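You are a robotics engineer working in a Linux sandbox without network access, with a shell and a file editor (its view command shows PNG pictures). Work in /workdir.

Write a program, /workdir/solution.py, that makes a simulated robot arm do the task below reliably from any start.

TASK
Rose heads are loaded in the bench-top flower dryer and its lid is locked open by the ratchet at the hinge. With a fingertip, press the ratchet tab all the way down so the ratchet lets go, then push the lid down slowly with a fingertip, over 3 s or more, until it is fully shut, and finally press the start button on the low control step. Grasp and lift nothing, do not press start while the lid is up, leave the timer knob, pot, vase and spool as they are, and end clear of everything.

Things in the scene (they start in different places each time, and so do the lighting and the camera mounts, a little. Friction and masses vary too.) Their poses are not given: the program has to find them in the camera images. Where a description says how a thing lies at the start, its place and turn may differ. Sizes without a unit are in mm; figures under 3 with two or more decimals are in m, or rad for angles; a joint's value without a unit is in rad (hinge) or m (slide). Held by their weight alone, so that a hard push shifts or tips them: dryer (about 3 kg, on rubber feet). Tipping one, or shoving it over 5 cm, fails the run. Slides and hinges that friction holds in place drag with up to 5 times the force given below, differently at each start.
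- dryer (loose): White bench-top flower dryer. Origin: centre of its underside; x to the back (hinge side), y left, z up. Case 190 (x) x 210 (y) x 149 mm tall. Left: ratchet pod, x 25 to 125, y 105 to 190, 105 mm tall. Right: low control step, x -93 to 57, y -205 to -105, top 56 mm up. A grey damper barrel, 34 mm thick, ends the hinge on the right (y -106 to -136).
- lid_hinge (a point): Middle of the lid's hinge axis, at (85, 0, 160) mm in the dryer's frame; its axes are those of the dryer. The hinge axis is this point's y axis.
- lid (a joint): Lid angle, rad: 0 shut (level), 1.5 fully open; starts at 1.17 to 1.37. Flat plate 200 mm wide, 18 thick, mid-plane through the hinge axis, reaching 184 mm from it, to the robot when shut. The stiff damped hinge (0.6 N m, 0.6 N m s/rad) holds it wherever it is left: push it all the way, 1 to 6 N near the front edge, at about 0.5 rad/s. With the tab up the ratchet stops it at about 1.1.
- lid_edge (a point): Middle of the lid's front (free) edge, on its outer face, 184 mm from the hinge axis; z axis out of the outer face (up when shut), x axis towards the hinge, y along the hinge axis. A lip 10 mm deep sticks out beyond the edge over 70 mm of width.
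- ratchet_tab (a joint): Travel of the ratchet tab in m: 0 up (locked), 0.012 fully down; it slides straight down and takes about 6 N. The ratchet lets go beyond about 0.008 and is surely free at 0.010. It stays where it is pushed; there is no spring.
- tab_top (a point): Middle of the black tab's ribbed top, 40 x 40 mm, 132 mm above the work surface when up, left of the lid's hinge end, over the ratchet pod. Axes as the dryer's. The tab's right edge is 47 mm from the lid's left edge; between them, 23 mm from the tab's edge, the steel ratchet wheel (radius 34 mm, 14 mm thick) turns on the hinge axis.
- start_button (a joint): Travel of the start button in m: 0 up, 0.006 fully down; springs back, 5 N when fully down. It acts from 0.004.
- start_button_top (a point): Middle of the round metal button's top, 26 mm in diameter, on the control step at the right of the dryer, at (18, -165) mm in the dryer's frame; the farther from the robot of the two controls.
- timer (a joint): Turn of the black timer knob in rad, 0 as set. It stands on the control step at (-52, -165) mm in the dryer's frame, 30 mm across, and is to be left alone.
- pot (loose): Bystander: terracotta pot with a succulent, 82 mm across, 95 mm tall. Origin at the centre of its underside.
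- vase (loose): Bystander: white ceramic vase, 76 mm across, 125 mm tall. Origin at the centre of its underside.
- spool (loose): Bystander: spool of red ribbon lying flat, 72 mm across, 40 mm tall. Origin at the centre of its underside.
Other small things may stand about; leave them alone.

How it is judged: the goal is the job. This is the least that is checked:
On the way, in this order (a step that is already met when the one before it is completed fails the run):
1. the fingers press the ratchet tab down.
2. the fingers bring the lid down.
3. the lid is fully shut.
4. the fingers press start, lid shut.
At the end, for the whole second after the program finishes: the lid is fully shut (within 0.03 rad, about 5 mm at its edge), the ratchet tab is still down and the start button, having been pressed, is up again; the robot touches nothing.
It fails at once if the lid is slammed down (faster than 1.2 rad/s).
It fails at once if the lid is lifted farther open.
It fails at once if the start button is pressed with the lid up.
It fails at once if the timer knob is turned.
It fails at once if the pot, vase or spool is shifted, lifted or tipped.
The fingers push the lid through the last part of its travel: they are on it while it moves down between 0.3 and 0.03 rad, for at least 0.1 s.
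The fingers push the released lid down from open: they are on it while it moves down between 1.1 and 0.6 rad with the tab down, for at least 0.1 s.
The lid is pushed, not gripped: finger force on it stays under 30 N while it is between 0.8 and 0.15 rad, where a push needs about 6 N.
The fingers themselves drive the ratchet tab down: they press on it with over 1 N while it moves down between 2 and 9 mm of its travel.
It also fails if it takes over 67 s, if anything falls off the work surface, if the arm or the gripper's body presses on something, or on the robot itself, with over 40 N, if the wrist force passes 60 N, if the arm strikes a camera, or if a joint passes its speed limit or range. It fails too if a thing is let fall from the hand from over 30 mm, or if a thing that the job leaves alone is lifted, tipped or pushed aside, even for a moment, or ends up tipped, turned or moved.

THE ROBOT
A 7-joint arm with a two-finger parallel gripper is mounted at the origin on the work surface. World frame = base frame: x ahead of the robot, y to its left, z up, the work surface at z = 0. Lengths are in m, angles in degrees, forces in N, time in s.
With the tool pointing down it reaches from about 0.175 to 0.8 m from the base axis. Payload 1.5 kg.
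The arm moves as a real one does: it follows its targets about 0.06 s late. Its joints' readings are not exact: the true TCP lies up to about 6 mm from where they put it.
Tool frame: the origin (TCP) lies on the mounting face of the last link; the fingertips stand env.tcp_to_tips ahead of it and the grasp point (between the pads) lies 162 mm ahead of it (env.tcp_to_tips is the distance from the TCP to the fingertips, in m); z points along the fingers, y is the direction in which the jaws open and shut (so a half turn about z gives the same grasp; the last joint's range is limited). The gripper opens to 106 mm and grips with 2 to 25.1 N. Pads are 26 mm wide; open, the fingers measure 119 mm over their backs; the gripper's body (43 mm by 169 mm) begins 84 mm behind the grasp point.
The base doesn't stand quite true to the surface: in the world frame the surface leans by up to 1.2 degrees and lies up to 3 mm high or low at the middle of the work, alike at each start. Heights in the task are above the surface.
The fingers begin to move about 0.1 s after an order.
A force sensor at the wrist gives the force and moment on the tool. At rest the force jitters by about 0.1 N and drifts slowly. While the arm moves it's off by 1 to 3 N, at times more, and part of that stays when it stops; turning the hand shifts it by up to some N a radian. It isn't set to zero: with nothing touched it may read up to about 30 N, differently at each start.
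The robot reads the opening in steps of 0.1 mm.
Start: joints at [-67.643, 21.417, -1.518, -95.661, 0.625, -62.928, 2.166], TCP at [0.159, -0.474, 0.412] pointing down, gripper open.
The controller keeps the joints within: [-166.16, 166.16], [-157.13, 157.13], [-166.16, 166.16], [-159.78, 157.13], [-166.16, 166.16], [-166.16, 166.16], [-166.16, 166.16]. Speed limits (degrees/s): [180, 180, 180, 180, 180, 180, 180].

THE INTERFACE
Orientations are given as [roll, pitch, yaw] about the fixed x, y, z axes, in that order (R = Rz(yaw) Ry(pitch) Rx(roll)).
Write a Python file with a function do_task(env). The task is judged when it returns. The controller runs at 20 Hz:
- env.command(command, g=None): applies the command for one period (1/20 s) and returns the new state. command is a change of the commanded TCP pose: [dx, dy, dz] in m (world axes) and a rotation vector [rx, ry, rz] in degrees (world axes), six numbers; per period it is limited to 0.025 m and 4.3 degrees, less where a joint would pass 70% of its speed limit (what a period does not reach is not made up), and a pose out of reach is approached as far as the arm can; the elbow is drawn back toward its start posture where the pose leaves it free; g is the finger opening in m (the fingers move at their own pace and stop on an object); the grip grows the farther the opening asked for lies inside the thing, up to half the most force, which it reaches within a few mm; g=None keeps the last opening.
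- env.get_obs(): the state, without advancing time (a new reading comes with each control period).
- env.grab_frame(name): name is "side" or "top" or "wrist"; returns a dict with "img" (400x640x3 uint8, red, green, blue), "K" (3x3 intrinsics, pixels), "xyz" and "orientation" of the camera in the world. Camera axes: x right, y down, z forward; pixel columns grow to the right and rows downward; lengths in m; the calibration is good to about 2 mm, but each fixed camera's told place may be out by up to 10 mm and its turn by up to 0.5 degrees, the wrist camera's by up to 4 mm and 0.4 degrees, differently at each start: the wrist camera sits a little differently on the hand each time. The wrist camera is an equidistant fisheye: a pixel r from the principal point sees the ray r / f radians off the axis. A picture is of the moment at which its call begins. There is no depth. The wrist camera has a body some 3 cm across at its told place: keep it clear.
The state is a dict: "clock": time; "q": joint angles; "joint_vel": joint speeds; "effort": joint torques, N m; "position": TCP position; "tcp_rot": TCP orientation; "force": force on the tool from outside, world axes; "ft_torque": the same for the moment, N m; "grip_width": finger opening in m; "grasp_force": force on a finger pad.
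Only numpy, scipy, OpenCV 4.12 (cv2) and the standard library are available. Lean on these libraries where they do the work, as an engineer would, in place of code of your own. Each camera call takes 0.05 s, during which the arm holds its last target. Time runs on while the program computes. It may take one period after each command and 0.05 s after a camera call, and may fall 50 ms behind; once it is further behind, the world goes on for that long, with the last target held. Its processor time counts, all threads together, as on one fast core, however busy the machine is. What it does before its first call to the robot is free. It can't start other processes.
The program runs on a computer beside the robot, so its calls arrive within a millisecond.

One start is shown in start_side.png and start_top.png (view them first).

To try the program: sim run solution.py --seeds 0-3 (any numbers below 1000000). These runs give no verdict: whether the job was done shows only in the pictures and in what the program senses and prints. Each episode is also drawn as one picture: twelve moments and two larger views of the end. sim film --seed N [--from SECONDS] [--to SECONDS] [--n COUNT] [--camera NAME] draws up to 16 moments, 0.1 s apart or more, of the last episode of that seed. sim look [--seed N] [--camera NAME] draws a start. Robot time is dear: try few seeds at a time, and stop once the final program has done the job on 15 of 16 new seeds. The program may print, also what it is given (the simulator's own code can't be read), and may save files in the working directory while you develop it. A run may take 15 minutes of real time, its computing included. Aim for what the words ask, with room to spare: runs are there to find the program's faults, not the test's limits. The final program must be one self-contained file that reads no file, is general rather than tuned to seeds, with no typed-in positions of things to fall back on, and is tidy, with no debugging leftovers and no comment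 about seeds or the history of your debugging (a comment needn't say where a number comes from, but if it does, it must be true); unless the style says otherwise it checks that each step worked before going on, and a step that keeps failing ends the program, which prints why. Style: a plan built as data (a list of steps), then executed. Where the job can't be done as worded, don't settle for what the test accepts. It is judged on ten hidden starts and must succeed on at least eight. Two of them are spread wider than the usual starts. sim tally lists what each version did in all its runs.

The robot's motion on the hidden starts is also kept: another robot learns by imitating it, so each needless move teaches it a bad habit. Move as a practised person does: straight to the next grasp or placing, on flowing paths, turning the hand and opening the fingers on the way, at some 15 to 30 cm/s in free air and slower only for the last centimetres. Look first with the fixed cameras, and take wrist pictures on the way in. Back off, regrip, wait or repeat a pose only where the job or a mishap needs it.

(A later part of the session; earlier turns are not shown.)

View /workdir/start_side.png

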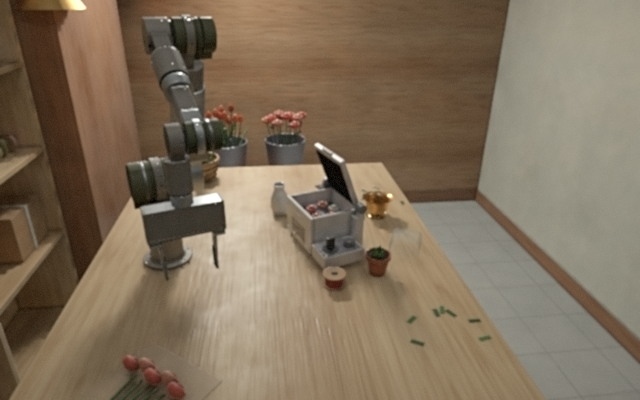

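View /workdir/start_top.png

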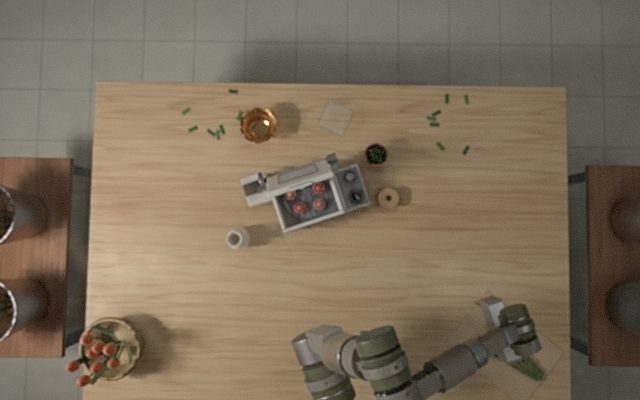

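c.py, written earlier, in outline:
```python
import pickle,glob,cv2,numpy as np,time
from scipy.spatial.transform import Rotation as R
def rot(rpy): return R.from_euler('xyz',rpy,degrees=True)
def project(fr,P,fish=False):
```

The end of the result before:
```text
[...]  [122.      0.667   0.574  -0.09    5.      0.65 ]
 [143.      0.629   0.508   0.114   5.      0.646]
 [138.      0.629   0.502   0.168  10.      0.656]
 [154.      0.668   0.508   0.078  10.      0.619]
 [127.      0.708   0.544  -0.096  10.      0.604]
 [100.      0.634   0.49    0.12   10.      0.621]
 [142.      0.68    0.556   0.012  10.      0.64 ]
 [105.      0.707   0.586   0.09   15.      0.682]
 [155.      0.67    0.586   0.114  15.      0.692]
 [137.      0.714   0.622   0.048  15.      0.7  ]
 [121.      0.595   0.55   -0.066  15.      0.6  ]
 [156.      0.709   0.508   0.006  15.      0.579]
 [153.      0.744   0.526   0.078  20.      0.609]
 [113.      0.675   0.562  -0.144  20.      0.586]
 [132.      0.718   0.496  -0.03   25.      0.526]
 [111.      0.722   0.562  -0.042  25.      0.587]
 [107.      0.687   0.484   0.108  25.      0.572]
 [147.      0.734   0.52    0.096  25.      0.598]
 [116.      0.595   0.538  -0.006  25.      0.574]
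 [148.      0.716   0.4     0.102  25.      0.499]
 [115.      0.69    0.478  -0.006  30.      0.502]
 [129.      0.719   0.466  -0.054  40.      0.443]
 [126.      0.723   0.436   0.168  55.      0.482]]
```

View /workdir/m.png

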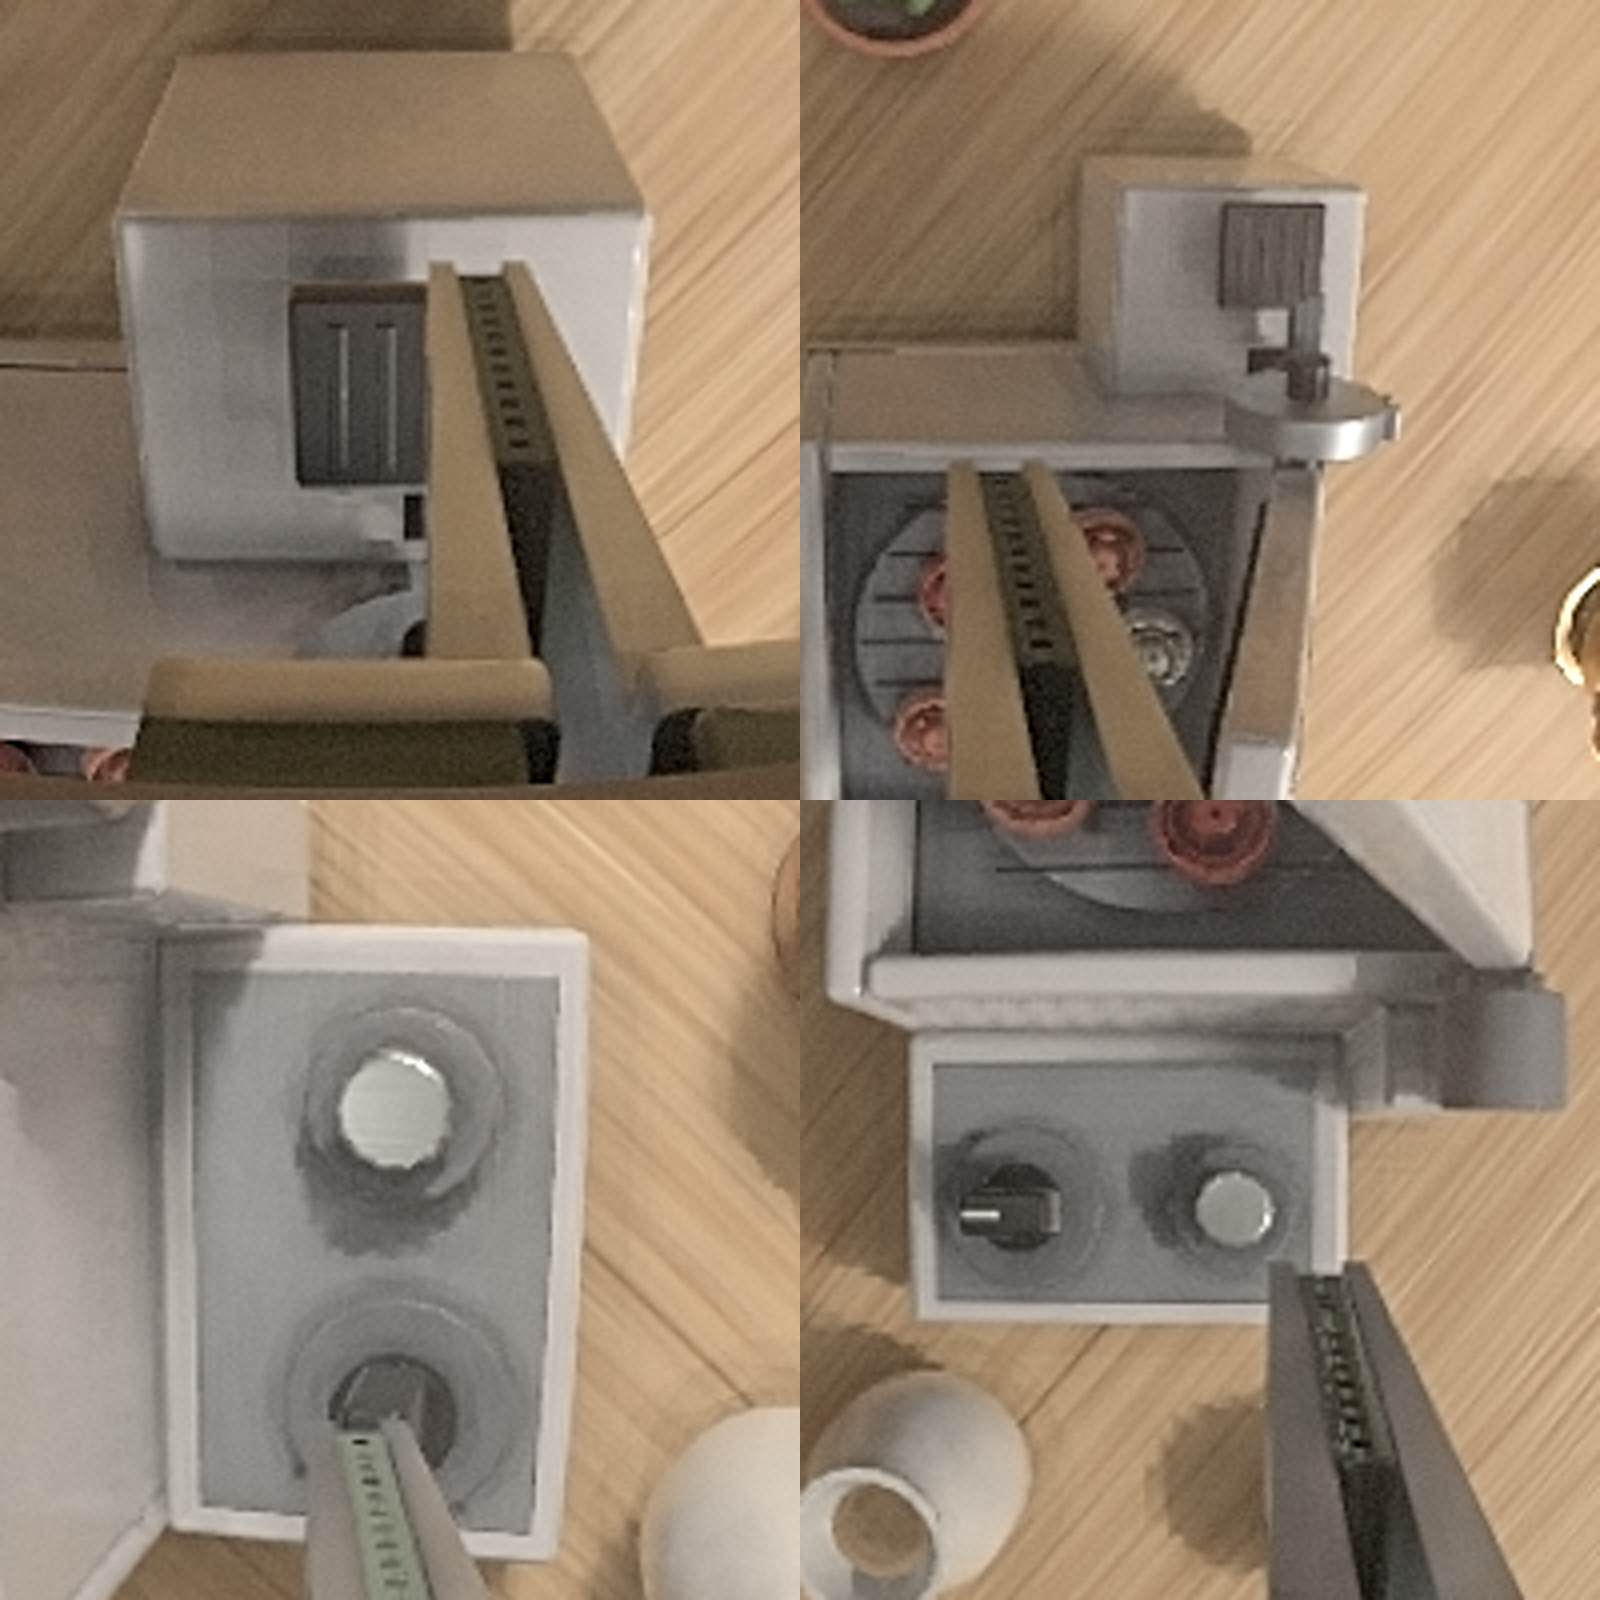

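```bash
cd /workdir; cat > geo.py <<'E'
from c import *
from scipy.optimize import least_squares
from scipy.ndimage import map_coordinates
d=pickle.load(open(glob.glob('data/e_*')[0],'rb'))
x,y,yaw=d['pose']; print(d['pose'])
def rect(fr,pose,z,x0,x1,y0,y1,s=4):
    X,Y=np.meshgrid(np.arange(x1,x0,-1/s),np.arange(y1,y0,-1/s),indexing='ij')
    P=R.from_rotvec(pose[3:]).apply(np.dstack([X,Y,np.full_like(X,z)]).reshape(-1,3)/1000)+pose[:3]
    uv=project(fr,P,True).reshape(*X.shape,2).astype(np.float32)
    im=cv2.remap(fr['img'][...,::-1].copy(),uv,None,cv2.INTER_CUBIC)
    for gx in range(-100,140,20):
        for gy in range(-220,220,20): cv2.circle(im,(int((y1-gy)*s),int((x1-gx)*s)),3 if gx%100==0 and gy%100==0 else 1,(0,255,0),-1)
    return im
pose=np.array([x,y,0,0,0,yaw])
p=[q[0] for q in d['pics']]
cv2.imwrite('m.png',np.vstack([np.hstack([rect(p[i],pose,z,-120,140,-220,210,2) for i,z in r]) for r in [((1,149),(10,149)),((10,56),(9,56)),((3,132),(7,132)),((3,105),(5,105))]]))
E
python3 geo.py
```

View /workdir/m.png

```text
(np.float64(0.4480000000000003), np.float64(0.08400000000000063), np.float64(0.6981317007977318))
```

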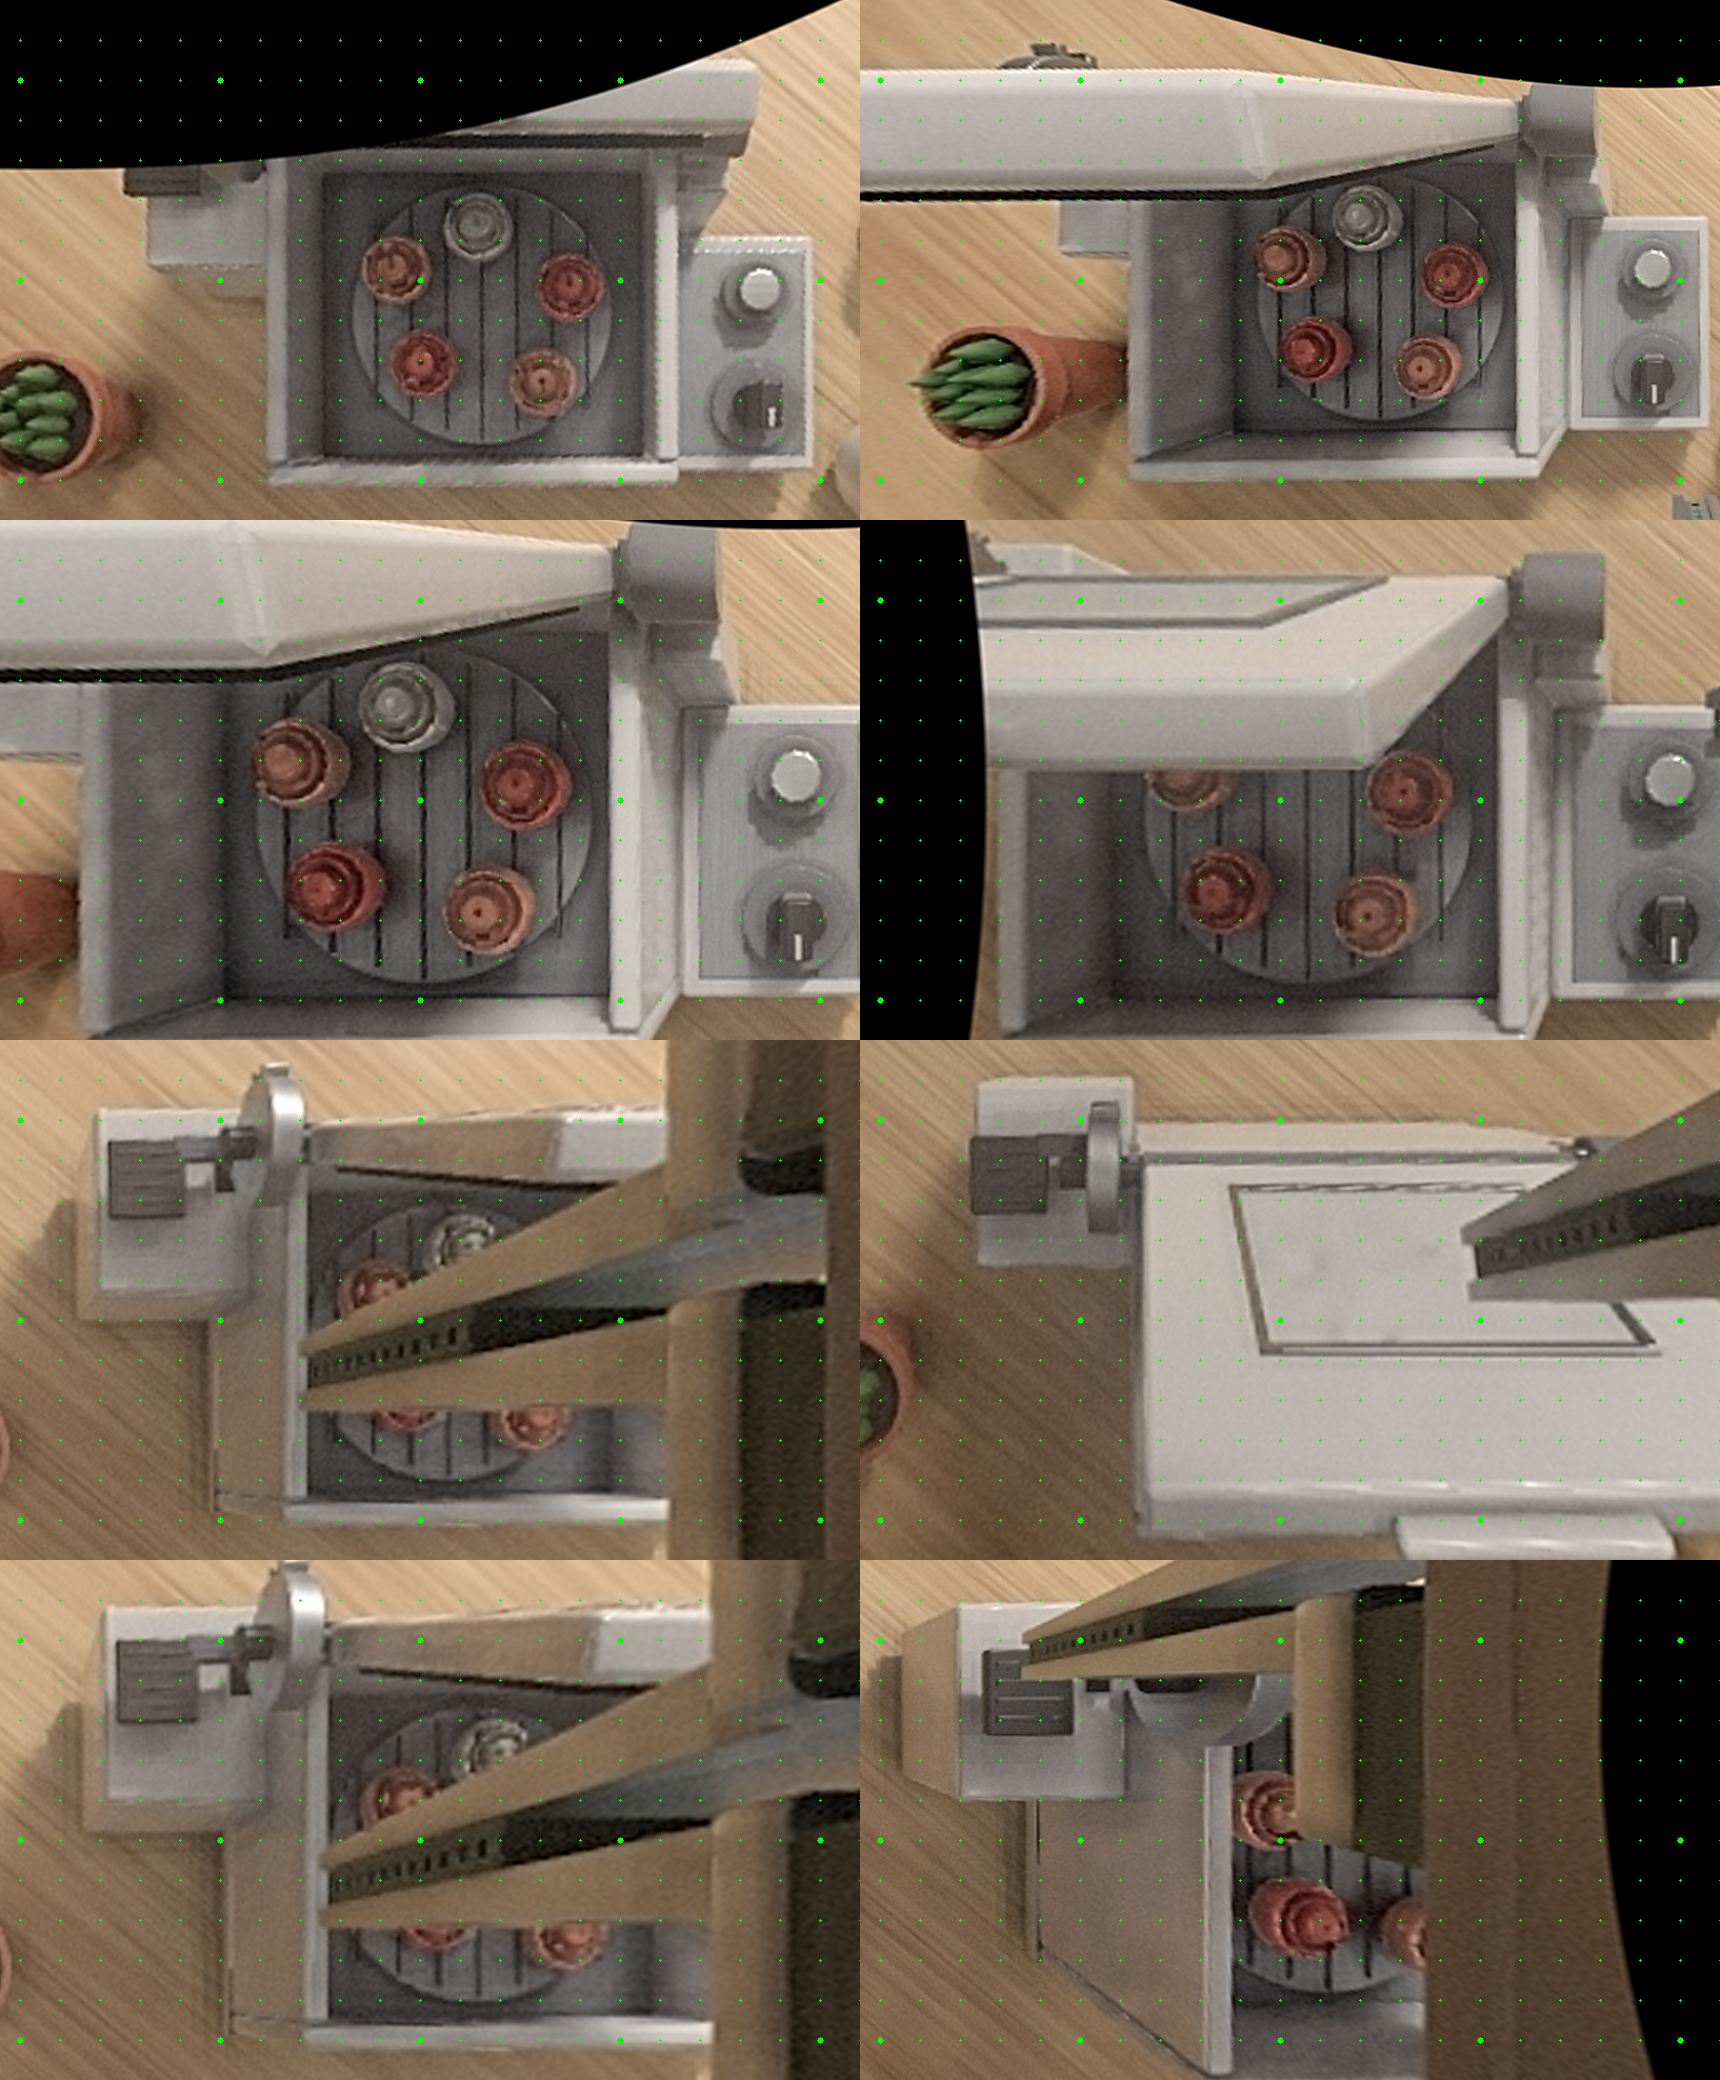

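```bash
cd /workdir; cat > vis.py <<'E'
from dataclasses import dataclass, replace

import cv2
import numpy as np
from scipy.optimize import least_squares
from scipy.spatial.transform import Rotation

# ---------------------------------------------------------------- the dryer, in its own frame (m)

HINGE = np.array([0.085, 0.0, 0.160])
LID_LENGTH, LID_HALF_WIDTH, LID_HALF_THICKNESS = 0.184, 0.100, 0.009
TAB_TOP = np.array([0.079, 0.167, 0.132])
BUTTON_TOP = np.array([0.018, -0.165, 0.075])
CASE = np.array([[-0.095, -0.105, 0.0], [0.095, 0.105, 0.149]])
POD = np.array([[0.025, 0.105, 0.0], [0.125, 0.190, 0.105]])
STEP = np.array([[-0.093, -0.205, 0.0], [0.057, -0.105, 0.056]])
TAB = TAB_TOP + np.array([[-0.020, -0.020, -0.006], [0.020, 0.020, 0.0]])
WHEEL = np.array([[0.051, 0.110, 0.126], [0.119, 0.126, 0.194]])
DAMPER = np.array([[0.068, -0.136, 0.0], [0.102, -0.105, 0.177]])
LID = np.array([[-LID_LENGTH, -LID_HALF_WIDTH, -LID_HALF_THICKNESS], [0.0, LID_HALF_WIDTH, LID_HALF_THICKNESS]])


def on_lid(angle, points):
    """Points given in the lid's frame (origin on the hinge), in the dryer's frame."""
    return HINGE + Rotation.from_euler("y", angle).apply(points)


def outline(corners, z, spacing=0.006):
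    """Samples along a level polyline: points, and unit vectors to its left, the brighter side."""
    points, bright = [], []
    for a, b in zip(np.array(corners[:-1]), np.array(corners[1:])):
        length = np.linalg.norm(b - a)
        for s in np.linspace(0.004, length - 0.004, max(2, round(length / spacing))):
            points.append([*(a + (b - a) * s / length), z])
            bright.append([(a[1] - b[1]) / length, (b[0] - a[0]) / length, 0.0])
    return np.array(points), np.array(bright)


def disc(centre, radius, count=20):
    turn = np.linspace(0, 2 * np.pi, count, endpoint=False)
    out = np.c_[np.cos(turn), np.sin(turn), np.zeros(count)]
    return centre + radius * out, -out

def box(x0,x1,y0,y1): return [(x0,y0),(x1,y0),(x1,y1),(x0,y1),(x0,y0)]
PARTS = dict(
    rim=outline([(0.065, 0.105), (-0.095, 0.105), (-0.095, -0.105), (0.065, -0.105)], 0.149, 0.010),
    rimin=outline([(0.065, -0.095), (-0.085, -0.095), (-0.085, 0.095), (0.065, 0.095)], 0.149, 0.010),
    pod=outline([(0.125, 0.125), (0.125, 0.190), (0.025, 0.190), (0.025, 0.110)], 0.105),
    tab=outline(box(0.059,0.099,0.147,0.187)[::-1], 0.132, 0.004),
    step=outline([(-0.093, -0.110), (-0.093, -0.205), (0.057, -0.205), (0.057, -0.140)], 0.056),
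    panel=outline(box(-0.087,0.051,-0.199,-0.113)[::-1], 0.056, 0.008),
    button=disc(BUTTON_TOP, 0.013),
)
EDGE_POINTS, EDGE_BRIGHT = map(np.vstack, zip(*PARTS.values()))


@dataclass(frozen=True)
class Pose:
    position: np.ndarray
    rotation: Rotation

    def to_world(self, points):
        return self.position + self.rotation.apply(points)

    def to_local(self, points):
        return self.rotation.apply(points - self.position, inverse=True)

    def nudged(self, change, pivot=np.zeros(3)):
        """Shifted by change[:3] and turned by change[3:] about the pivot, all in its own axes."""
        rotation = self.rotation * Rotation.from_rotvec(change[3:])
        return Pose(self.to_world(pivot + change[:3]) - rotation.apply(pivot), rotation)


def from_rpy(degrees):
    return Rotation.from_euler("xyz", degrees, degrees=True)


class View:
    """One picture with its camera."""

    def __init__(self, frame, fisheye):
        self.fisheye = fisheye
        self.camera = Pose(np.array(frame["xyz"]), from_rpy(frame["orientation"]))
        self.K = np.array(frame["K"])
        log = np.log(cv2.GaussianBlur(frame["img"].astype(np.float32), (0, 0), 0.8) + 12)
        self.warmth = log[..., 0] - log[..., 2]
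        self.whiteness = log[..., 2] - self.warmth

    def project(self, points):
        c = self.camera.to_local(points)
        off_axis = np.hypot(c[:, 0], c[:, 1]) + 1e-9
        scale = np.arctan2(off_axis, c[:, 2]) / off_axis if self.fisheye else 1 / c[:, 2]
        return c[:, :2] * scale[:, None] * np.diag(self.K)[:2] + self.K[:2, 2]

    def edge_strength(self, pixels, normals):
        """Rise in whiteness along the normals; pixels has the shape (edges, samples, 2)."""
        half = normals[:, None, :]
        return sample(self.whiteness, pixels + half) - sample(self.whiteness, pixels - half)


def sample(image, pixels):
    return cv2.remap(image, pixels.astype(np.float32), None, cv2.INTER_LINEAR, borderMode=cv2.BORDER_REPLICATE)


def behind_box(box, eye, points):
    """Whether the box, shrunk a little, cuts the line of sight to each point."""
    t = (box + [[0.002], [-0.002]] - eye)[:, None, :] / (points - eye + 1e-12)
    enter, leave = t.min(axis=0).max(axis=1), t.max(axis=0).min(axis=1)
    return (enter < leave) & (enter < 1) & (leave > 0)


HAND_IN_PICTURE = np.array([(325, 222), (372, 222), (415, 318), (640, 300), (640, 400), (0, 400), (0, 318), (325, 322)], np.float32)


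def visible_edges(view, pose, lid_angle):
    eye = pose.to_local(view.camera.position)
    hidden = np.any([behind_box(b, eye, EDGE_POINTS) for b in (CASE, POD, TAB, WHEEL, DAMPER)], axis=0)
    lid = Pose(HINGE, Rotation.from_euler("y", lid_angle))
    hidden |= behind_box(LID + [[-0.012, -0.005, -0.008], [0.008, 0.005, 0.008]], lid.to_local(eye), lid.to_local(EDGE_POINTS))
    pixels = view.project(pose.to_world(EDGE_POINTS))
    hidden |= np.any((pixels < 5) | (pixels > np.array(view.warmth.shape[::-1]) - 5), axis=1)
    if view.fisheye:
        hidden |= np.array([cv2.pointPolygonTest(HAND_IN_PICTURE, tuple(p), False) >= 0 for p in pixels])
    return ~hidden


def project_edges(view, pose, points, bright):
    """Pixels of edge samples, and the unit normals there that point to the brighter side."""
    pixels = view.project(pose.to_world(points))
    along = view.project(pose.to_world(points + 1e-3 * np.cross(bright, [0, 0, 1]))) - pixels
    across = view.project(pose.to_world(points + 1e-3 * bright)) - pixels
    normals = along[:, ::-1] * [1, -1] / np.linalg.norm(along, axis=1, keepdims=True)
    return pixels, normals * np.sign(np.sum(normals * across, axis=1, keepdims=True))


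def best_shift(view, pose, points, bright, reach, pitch=0.002):
    """The level shift of the model, within reach, that lays it on the strongest edges."""
    pixels, normals = project_edges(view, pose, points, bright)
    steps = np.arange(-reach, reach + pitch / 2, pitch)
    shifts = np.dstack(np.meshgrid(steps, steps)).reshape(-1, 2)
    per_metre = np.stack([view.project(pose.to_world(points + 1e-3 * axis)) - pixels for axis in np.eye(3)[:2]], axis=1) * 1e3
    strength = view.edge_strength(pixels[:, None, :] + shifts @ per_metre, normals)
    return np.r_[shifts[np.argmax(np.tanh(strength / 0.2).sum(axis=0))], 0, 0, 0, 0]


def fit_dryer(view, guess, lid_angle, reach, spread):
    """Lay the model's edges on the picture's. Returns the pose and the number and share of edges matched."""
    seen = visible_edges(view, guess, lid_angle)
    if seen.sum() < 30:
        return guess, 0, 0.0
    points, bright = EDGE_POINTS[seen], EDGE_BRIGHT[seen]
    pivot = points.mean(axis=0)
    change = best_shift(view, guess, points, bright, reach)
    for window in (4, 3, 2):
        pixels, normals = project_edges(view, guess.nudged(change, pivot), points, bright)
        offsets = np.arange(-window, window + 0.1, 0.25)
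        strength = view.edge_strength(pixels[:, None, :] + offsets[:, None] * normals[:, None, :], normals)
        peak = strength.argmax(axis=1)
        found = (strength.max(axis=1) > 0.06) & (peak > 0) & (peak < len(offsets) - 1)
        targets = pixels + offsets[peak, None] * normals

        def misfit(c):
            gaps = np.sum((view.project(guess.nudged(c, pivot).to_world(points)) - targets) * normals, axis=1)
            return np.r_[gaps[found], c / spread]

        result = least_squares(misfit, change, loss="soft_l1", f_scale=0.7, x_scale=spread, max_nfev=5)
        change = result.x
    matched = int(np.sum(np.abs(result.fun[:-6]) < 1.2))
    return guess.nudged(change, pivot), matched, matched / len(points)


def search_dryer(view):
    """Rough pose: the dryer's grey footprint against the warm wood, over all places and turns."""
    cell, height = 0.006, 0.12
    grid = np.dstack(np.meshgrid(np.arange(0.1, 0.95, cell), np.arange(-0.6, 0.6, cell), [height], indexing="ij"))
    warmth = sample(view.warmth, view.project(grid.reshape(-1, 3)).reshape(*grid.shape[:2], 2))
    grey = np.clip((np.median(warmth) - warmth) / 0.28, 0, 1)
    steps = np.arange(-44, 45) * cell
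    patch = np.dstack(np.meshgrid(steps, steps, [0.0], indexing="ij")).reshape(-1, 3)
    best = (-1.0, None)
    for yaw in range(-90, 91, 3):
        turn = Rotation.from_euler("z", yaw, degrees=True)
        local = turn.apply(patch, inverse=True)[:, :2]
        inside = np.any([np.all((local > b[0, :2]) & (local < b[1, :2]), axis=1) for b in (CASE, POD, STEP)], axis=0)
        inside = inside.reshape(len(steps), -1).astype(np.float32)
        around = cv2.dilate(inside, np.ones((9, 9))) - inside
        _, score, _, (j, i) = cv2.minMaxLoc(cv2.filter2D(grey, -1, inside / inside.sum() - around / around.sum()))
        if score > best[0]:
            best = (score, Pose(grid[i, j] * [1, 1, 0], turn))
    return best


def measure_lid(view, pose):
    """The lid angle at which its white front edge borders the dark inside of the case."""
    angles = np.arange(1.05, 1.5, 0.01)
    edge = np.array([(-LID_LENGTH, y, -LID_HALF_THICKNESS) for y in np.linspace(-0.085, 0.085, 30)])
    pixels = np.stack([view.project(pose.to_world(on_lid(a, edge))) for a in angles], axis=1)
    normals = pixels[:, -1] - pixels[:, 0]
    normals /= np.linalg.norm(normals, axis=1, keepdims=True)
    return angles[np.argmax(view.edge_strength(pixels, normals).sum(axis=0))]
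E
cat > t1.py <<'E'
from vis import *
import pickle,glob,time
np.set_printoptions(suppress=True,precision=4,linewidth=160)
def draw(fr,v,pose,lid,s=2):
    im=cv2.resize(fr['img'][...,::-1],None,fx=s,fy=s,interpolation=cv2.INTER_CUBIC)
    for p in v.project(pose.to_world(EDGE_POINTS[visible_edges(v,pose,lid)])): cv2.circle(im,tuple(np.round((p+.5)*s-.5).astype(int)),1,(0,255,0),-1)
    for p in v.project(pose.to_world(on_lid(lid,[(-.184,y,-.009) for y in np.linspace(-.1,.1,15)]))): cv2.circle(im,tuple(np.round((p+.5)*s-.5).astype(int)),1,(255,0,0),-1)
    return im
def top(fr):
    t=time.time();v=View(fr,False); sc,p=search_dryer(v); t1=time.time()-t
    p2,n,sh=fit_dryer(v,p,1.17,0.02,np.array([.02,.02,.002,.005,.005,.06])); lid=measure_lid(v,p2)
    print('top',round(sc,2),p.position,p2.position,p2.rotation.as_euler('xyz',degrees=True),n,round(sh,2),round(lid,2),round(t1,3),round(time.time()-t,3))
    return v,p2,lid
if __name__=='__main__':
  ims=[]
  for f in sorted(glob.glob('data/s_*')):
    fr=pickle.load(open(f,'rb'))['top']; v,p,lid=top(fr); ims.append(draw(fr,v,p,lid,4)[480:1120,920:1620])
  cv2.imwrite('m2.png',np.vstack([np.hstack(ims[:3]),np.hstack(ims[3:])]))
  d=pickle.load(open(glob.glob('data/e_*')[0],'rb')); v,p0,lid=top(d['fr']['top']); ims=[]
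  for fr,o in d['pics']:
    t=time.time(); v=View(fr,True); p,n,sh=fit_dryer(v,p0,lid,0.03,np.array([.02,.02,.004,.01,.01,.03]))
    print(p.position,p.rotation.as_euler('xyz',degrees=True),p.to_world(TAB_TOP),p.to_world(BUTTON_TOP),n,round(sh,2),round(time.time()-t,3))
    ims.append(draw(fr,v,p,lid,2)[:700,200:1000])
  cv2.imwrite('m.png',np.vstack([np.hstack([ims[j] for j in i]) for i in ((0,2),(3,5),(9,11))]))
E
OMP_NUM_THREADS=1 python3 t1.py
```

View /workdir/m.png

View /workdir/m2.png

```text
top 0.72 [ 0.472 -0.018  0.   ] [ 0.4739 -0.0228  0.0006] [-0.0686  0.3646  4.042 ] 199 0.71 1.29 0.094 0.113
top 0.73 [0.436 0.042 0.   ] [ 0.4415  0.0415 -0.0014] [-0.0741  0.1182 19.7312] 201 0.73 1.29 0.09 0.102
top 0.73 [ 0.568 -0.006  0.   ] [ 0.5718 -0.008  -0.0003] [ -0.0228   0.1647 -19.4676] 189 0.67 1.27 0.092 0.105
top 0.74 [0.448 0.084 0.   ] [ 0.4534  0.0834 -0.0068] [ 0.1894  0.0601 40.8316] 201 0.72 1.19 0.091 0.103
top 0.73 [0.55  0.114 0.   ] [ 0.547   0.113  -0.0096] [-0.6481  0.9803 -9.938 ] 202 0.71 1.34 0.09 0.102
top 0.71 [0.556 0.    0.   ] [ 0.5561 -0.0037 -0.0037] [0.044  0.0807 4.5435] 195 0.69 1.26 0.094 0.107
top 0.74 [0.448 0.084 0.   ] [ 0.4534  0.0834 -0.0068] [ 0.1894  0.0601 40.8316] 201 0.72 1.19 0.09 0.102
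[ 0.4567  0.0608 -0.0085] [-0.278   0.479  40.1236] [0.4099 0.2406 0.1221] [ 0.5771 -0.0531  0.0672] 211 0.8 0.014
[ 0.4583  0.0601 -0.0093] [-0.096   0.1043 40.0161] [0.4114 0.2392 0.1223] [ 0.5782 -0.0545  0.0659] 176 0.72 0.013
[ 0.4607  0.0586 -0.0084] [ 0.0541 -0.3254 39.9846] [0.4134 0.2367 0.1242] [ 0.5802 -0.0566  0.0666] 161 0.72 0.013
[0.4723 0.0511 0.0041] [-3.5728 -0.8247 40.7927] [0.4166 0.234  0.1266] [ 0.5896 -0.0591  0.0895] 119 0.8 0.012
[ 0.4668  0.0564 -0.0027] [-0.6319 -0.3951 40.6143] [0.4165 0.2351 0.128 ] [ 0.587  -0.0568  0.0742] 123 0.92 0.012
[0.4757 0.0511 0.0071] [-5.1916 -1.062  41.2467] [0.4159 0.2358 0.1249] [ 0.5918 -0.0566  0.097 ] 88 0.8 0.011
[ 0.4646  0.0579 -0.0063] [ 0.4985 -0.2168 40.4207] [0.4168 0.2351 0.1274] [ 0.5855 -0.0567  0.0673] 55 0.71 0.01
[0.4676 0.0564 0.0004] [-0.866  -1.3699 40.0327] [0.4171 0.2346 0.1317] [ 0.5854 -0.0587  0.0783] 67 0.92 0.01
[ 0.4626  0.0527 -0.018 ] [-1.4593 -0.5403 40.4284] [0.4113 0.2328 0.1105] [ 0.5814 -0.0602  0.0614] 159 0.85 0.012
[ 0.4604  0.0541 -0.0166] [-1.4764 -0.2599 40.7053] [0.4087 0.2344 0.1114] [ 0.58   -0.058   0.0627] 133 0.75 0.012
[ 0.4563  0.0621 -0.0076] [-0.0346  0.2757 40.3449] [0.4088 0.241  0.1239] [ 0.5771 -0.0517  0.0674] 170 0.72 0.013
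[ 0.4566  0.0628 -0.0061] [ 0.2186 -0.2125 40.3553] [0.4087 0.2405 0.1268] [ 0.5772 -0.0517  0.0683] 127 0.64 0.012
```

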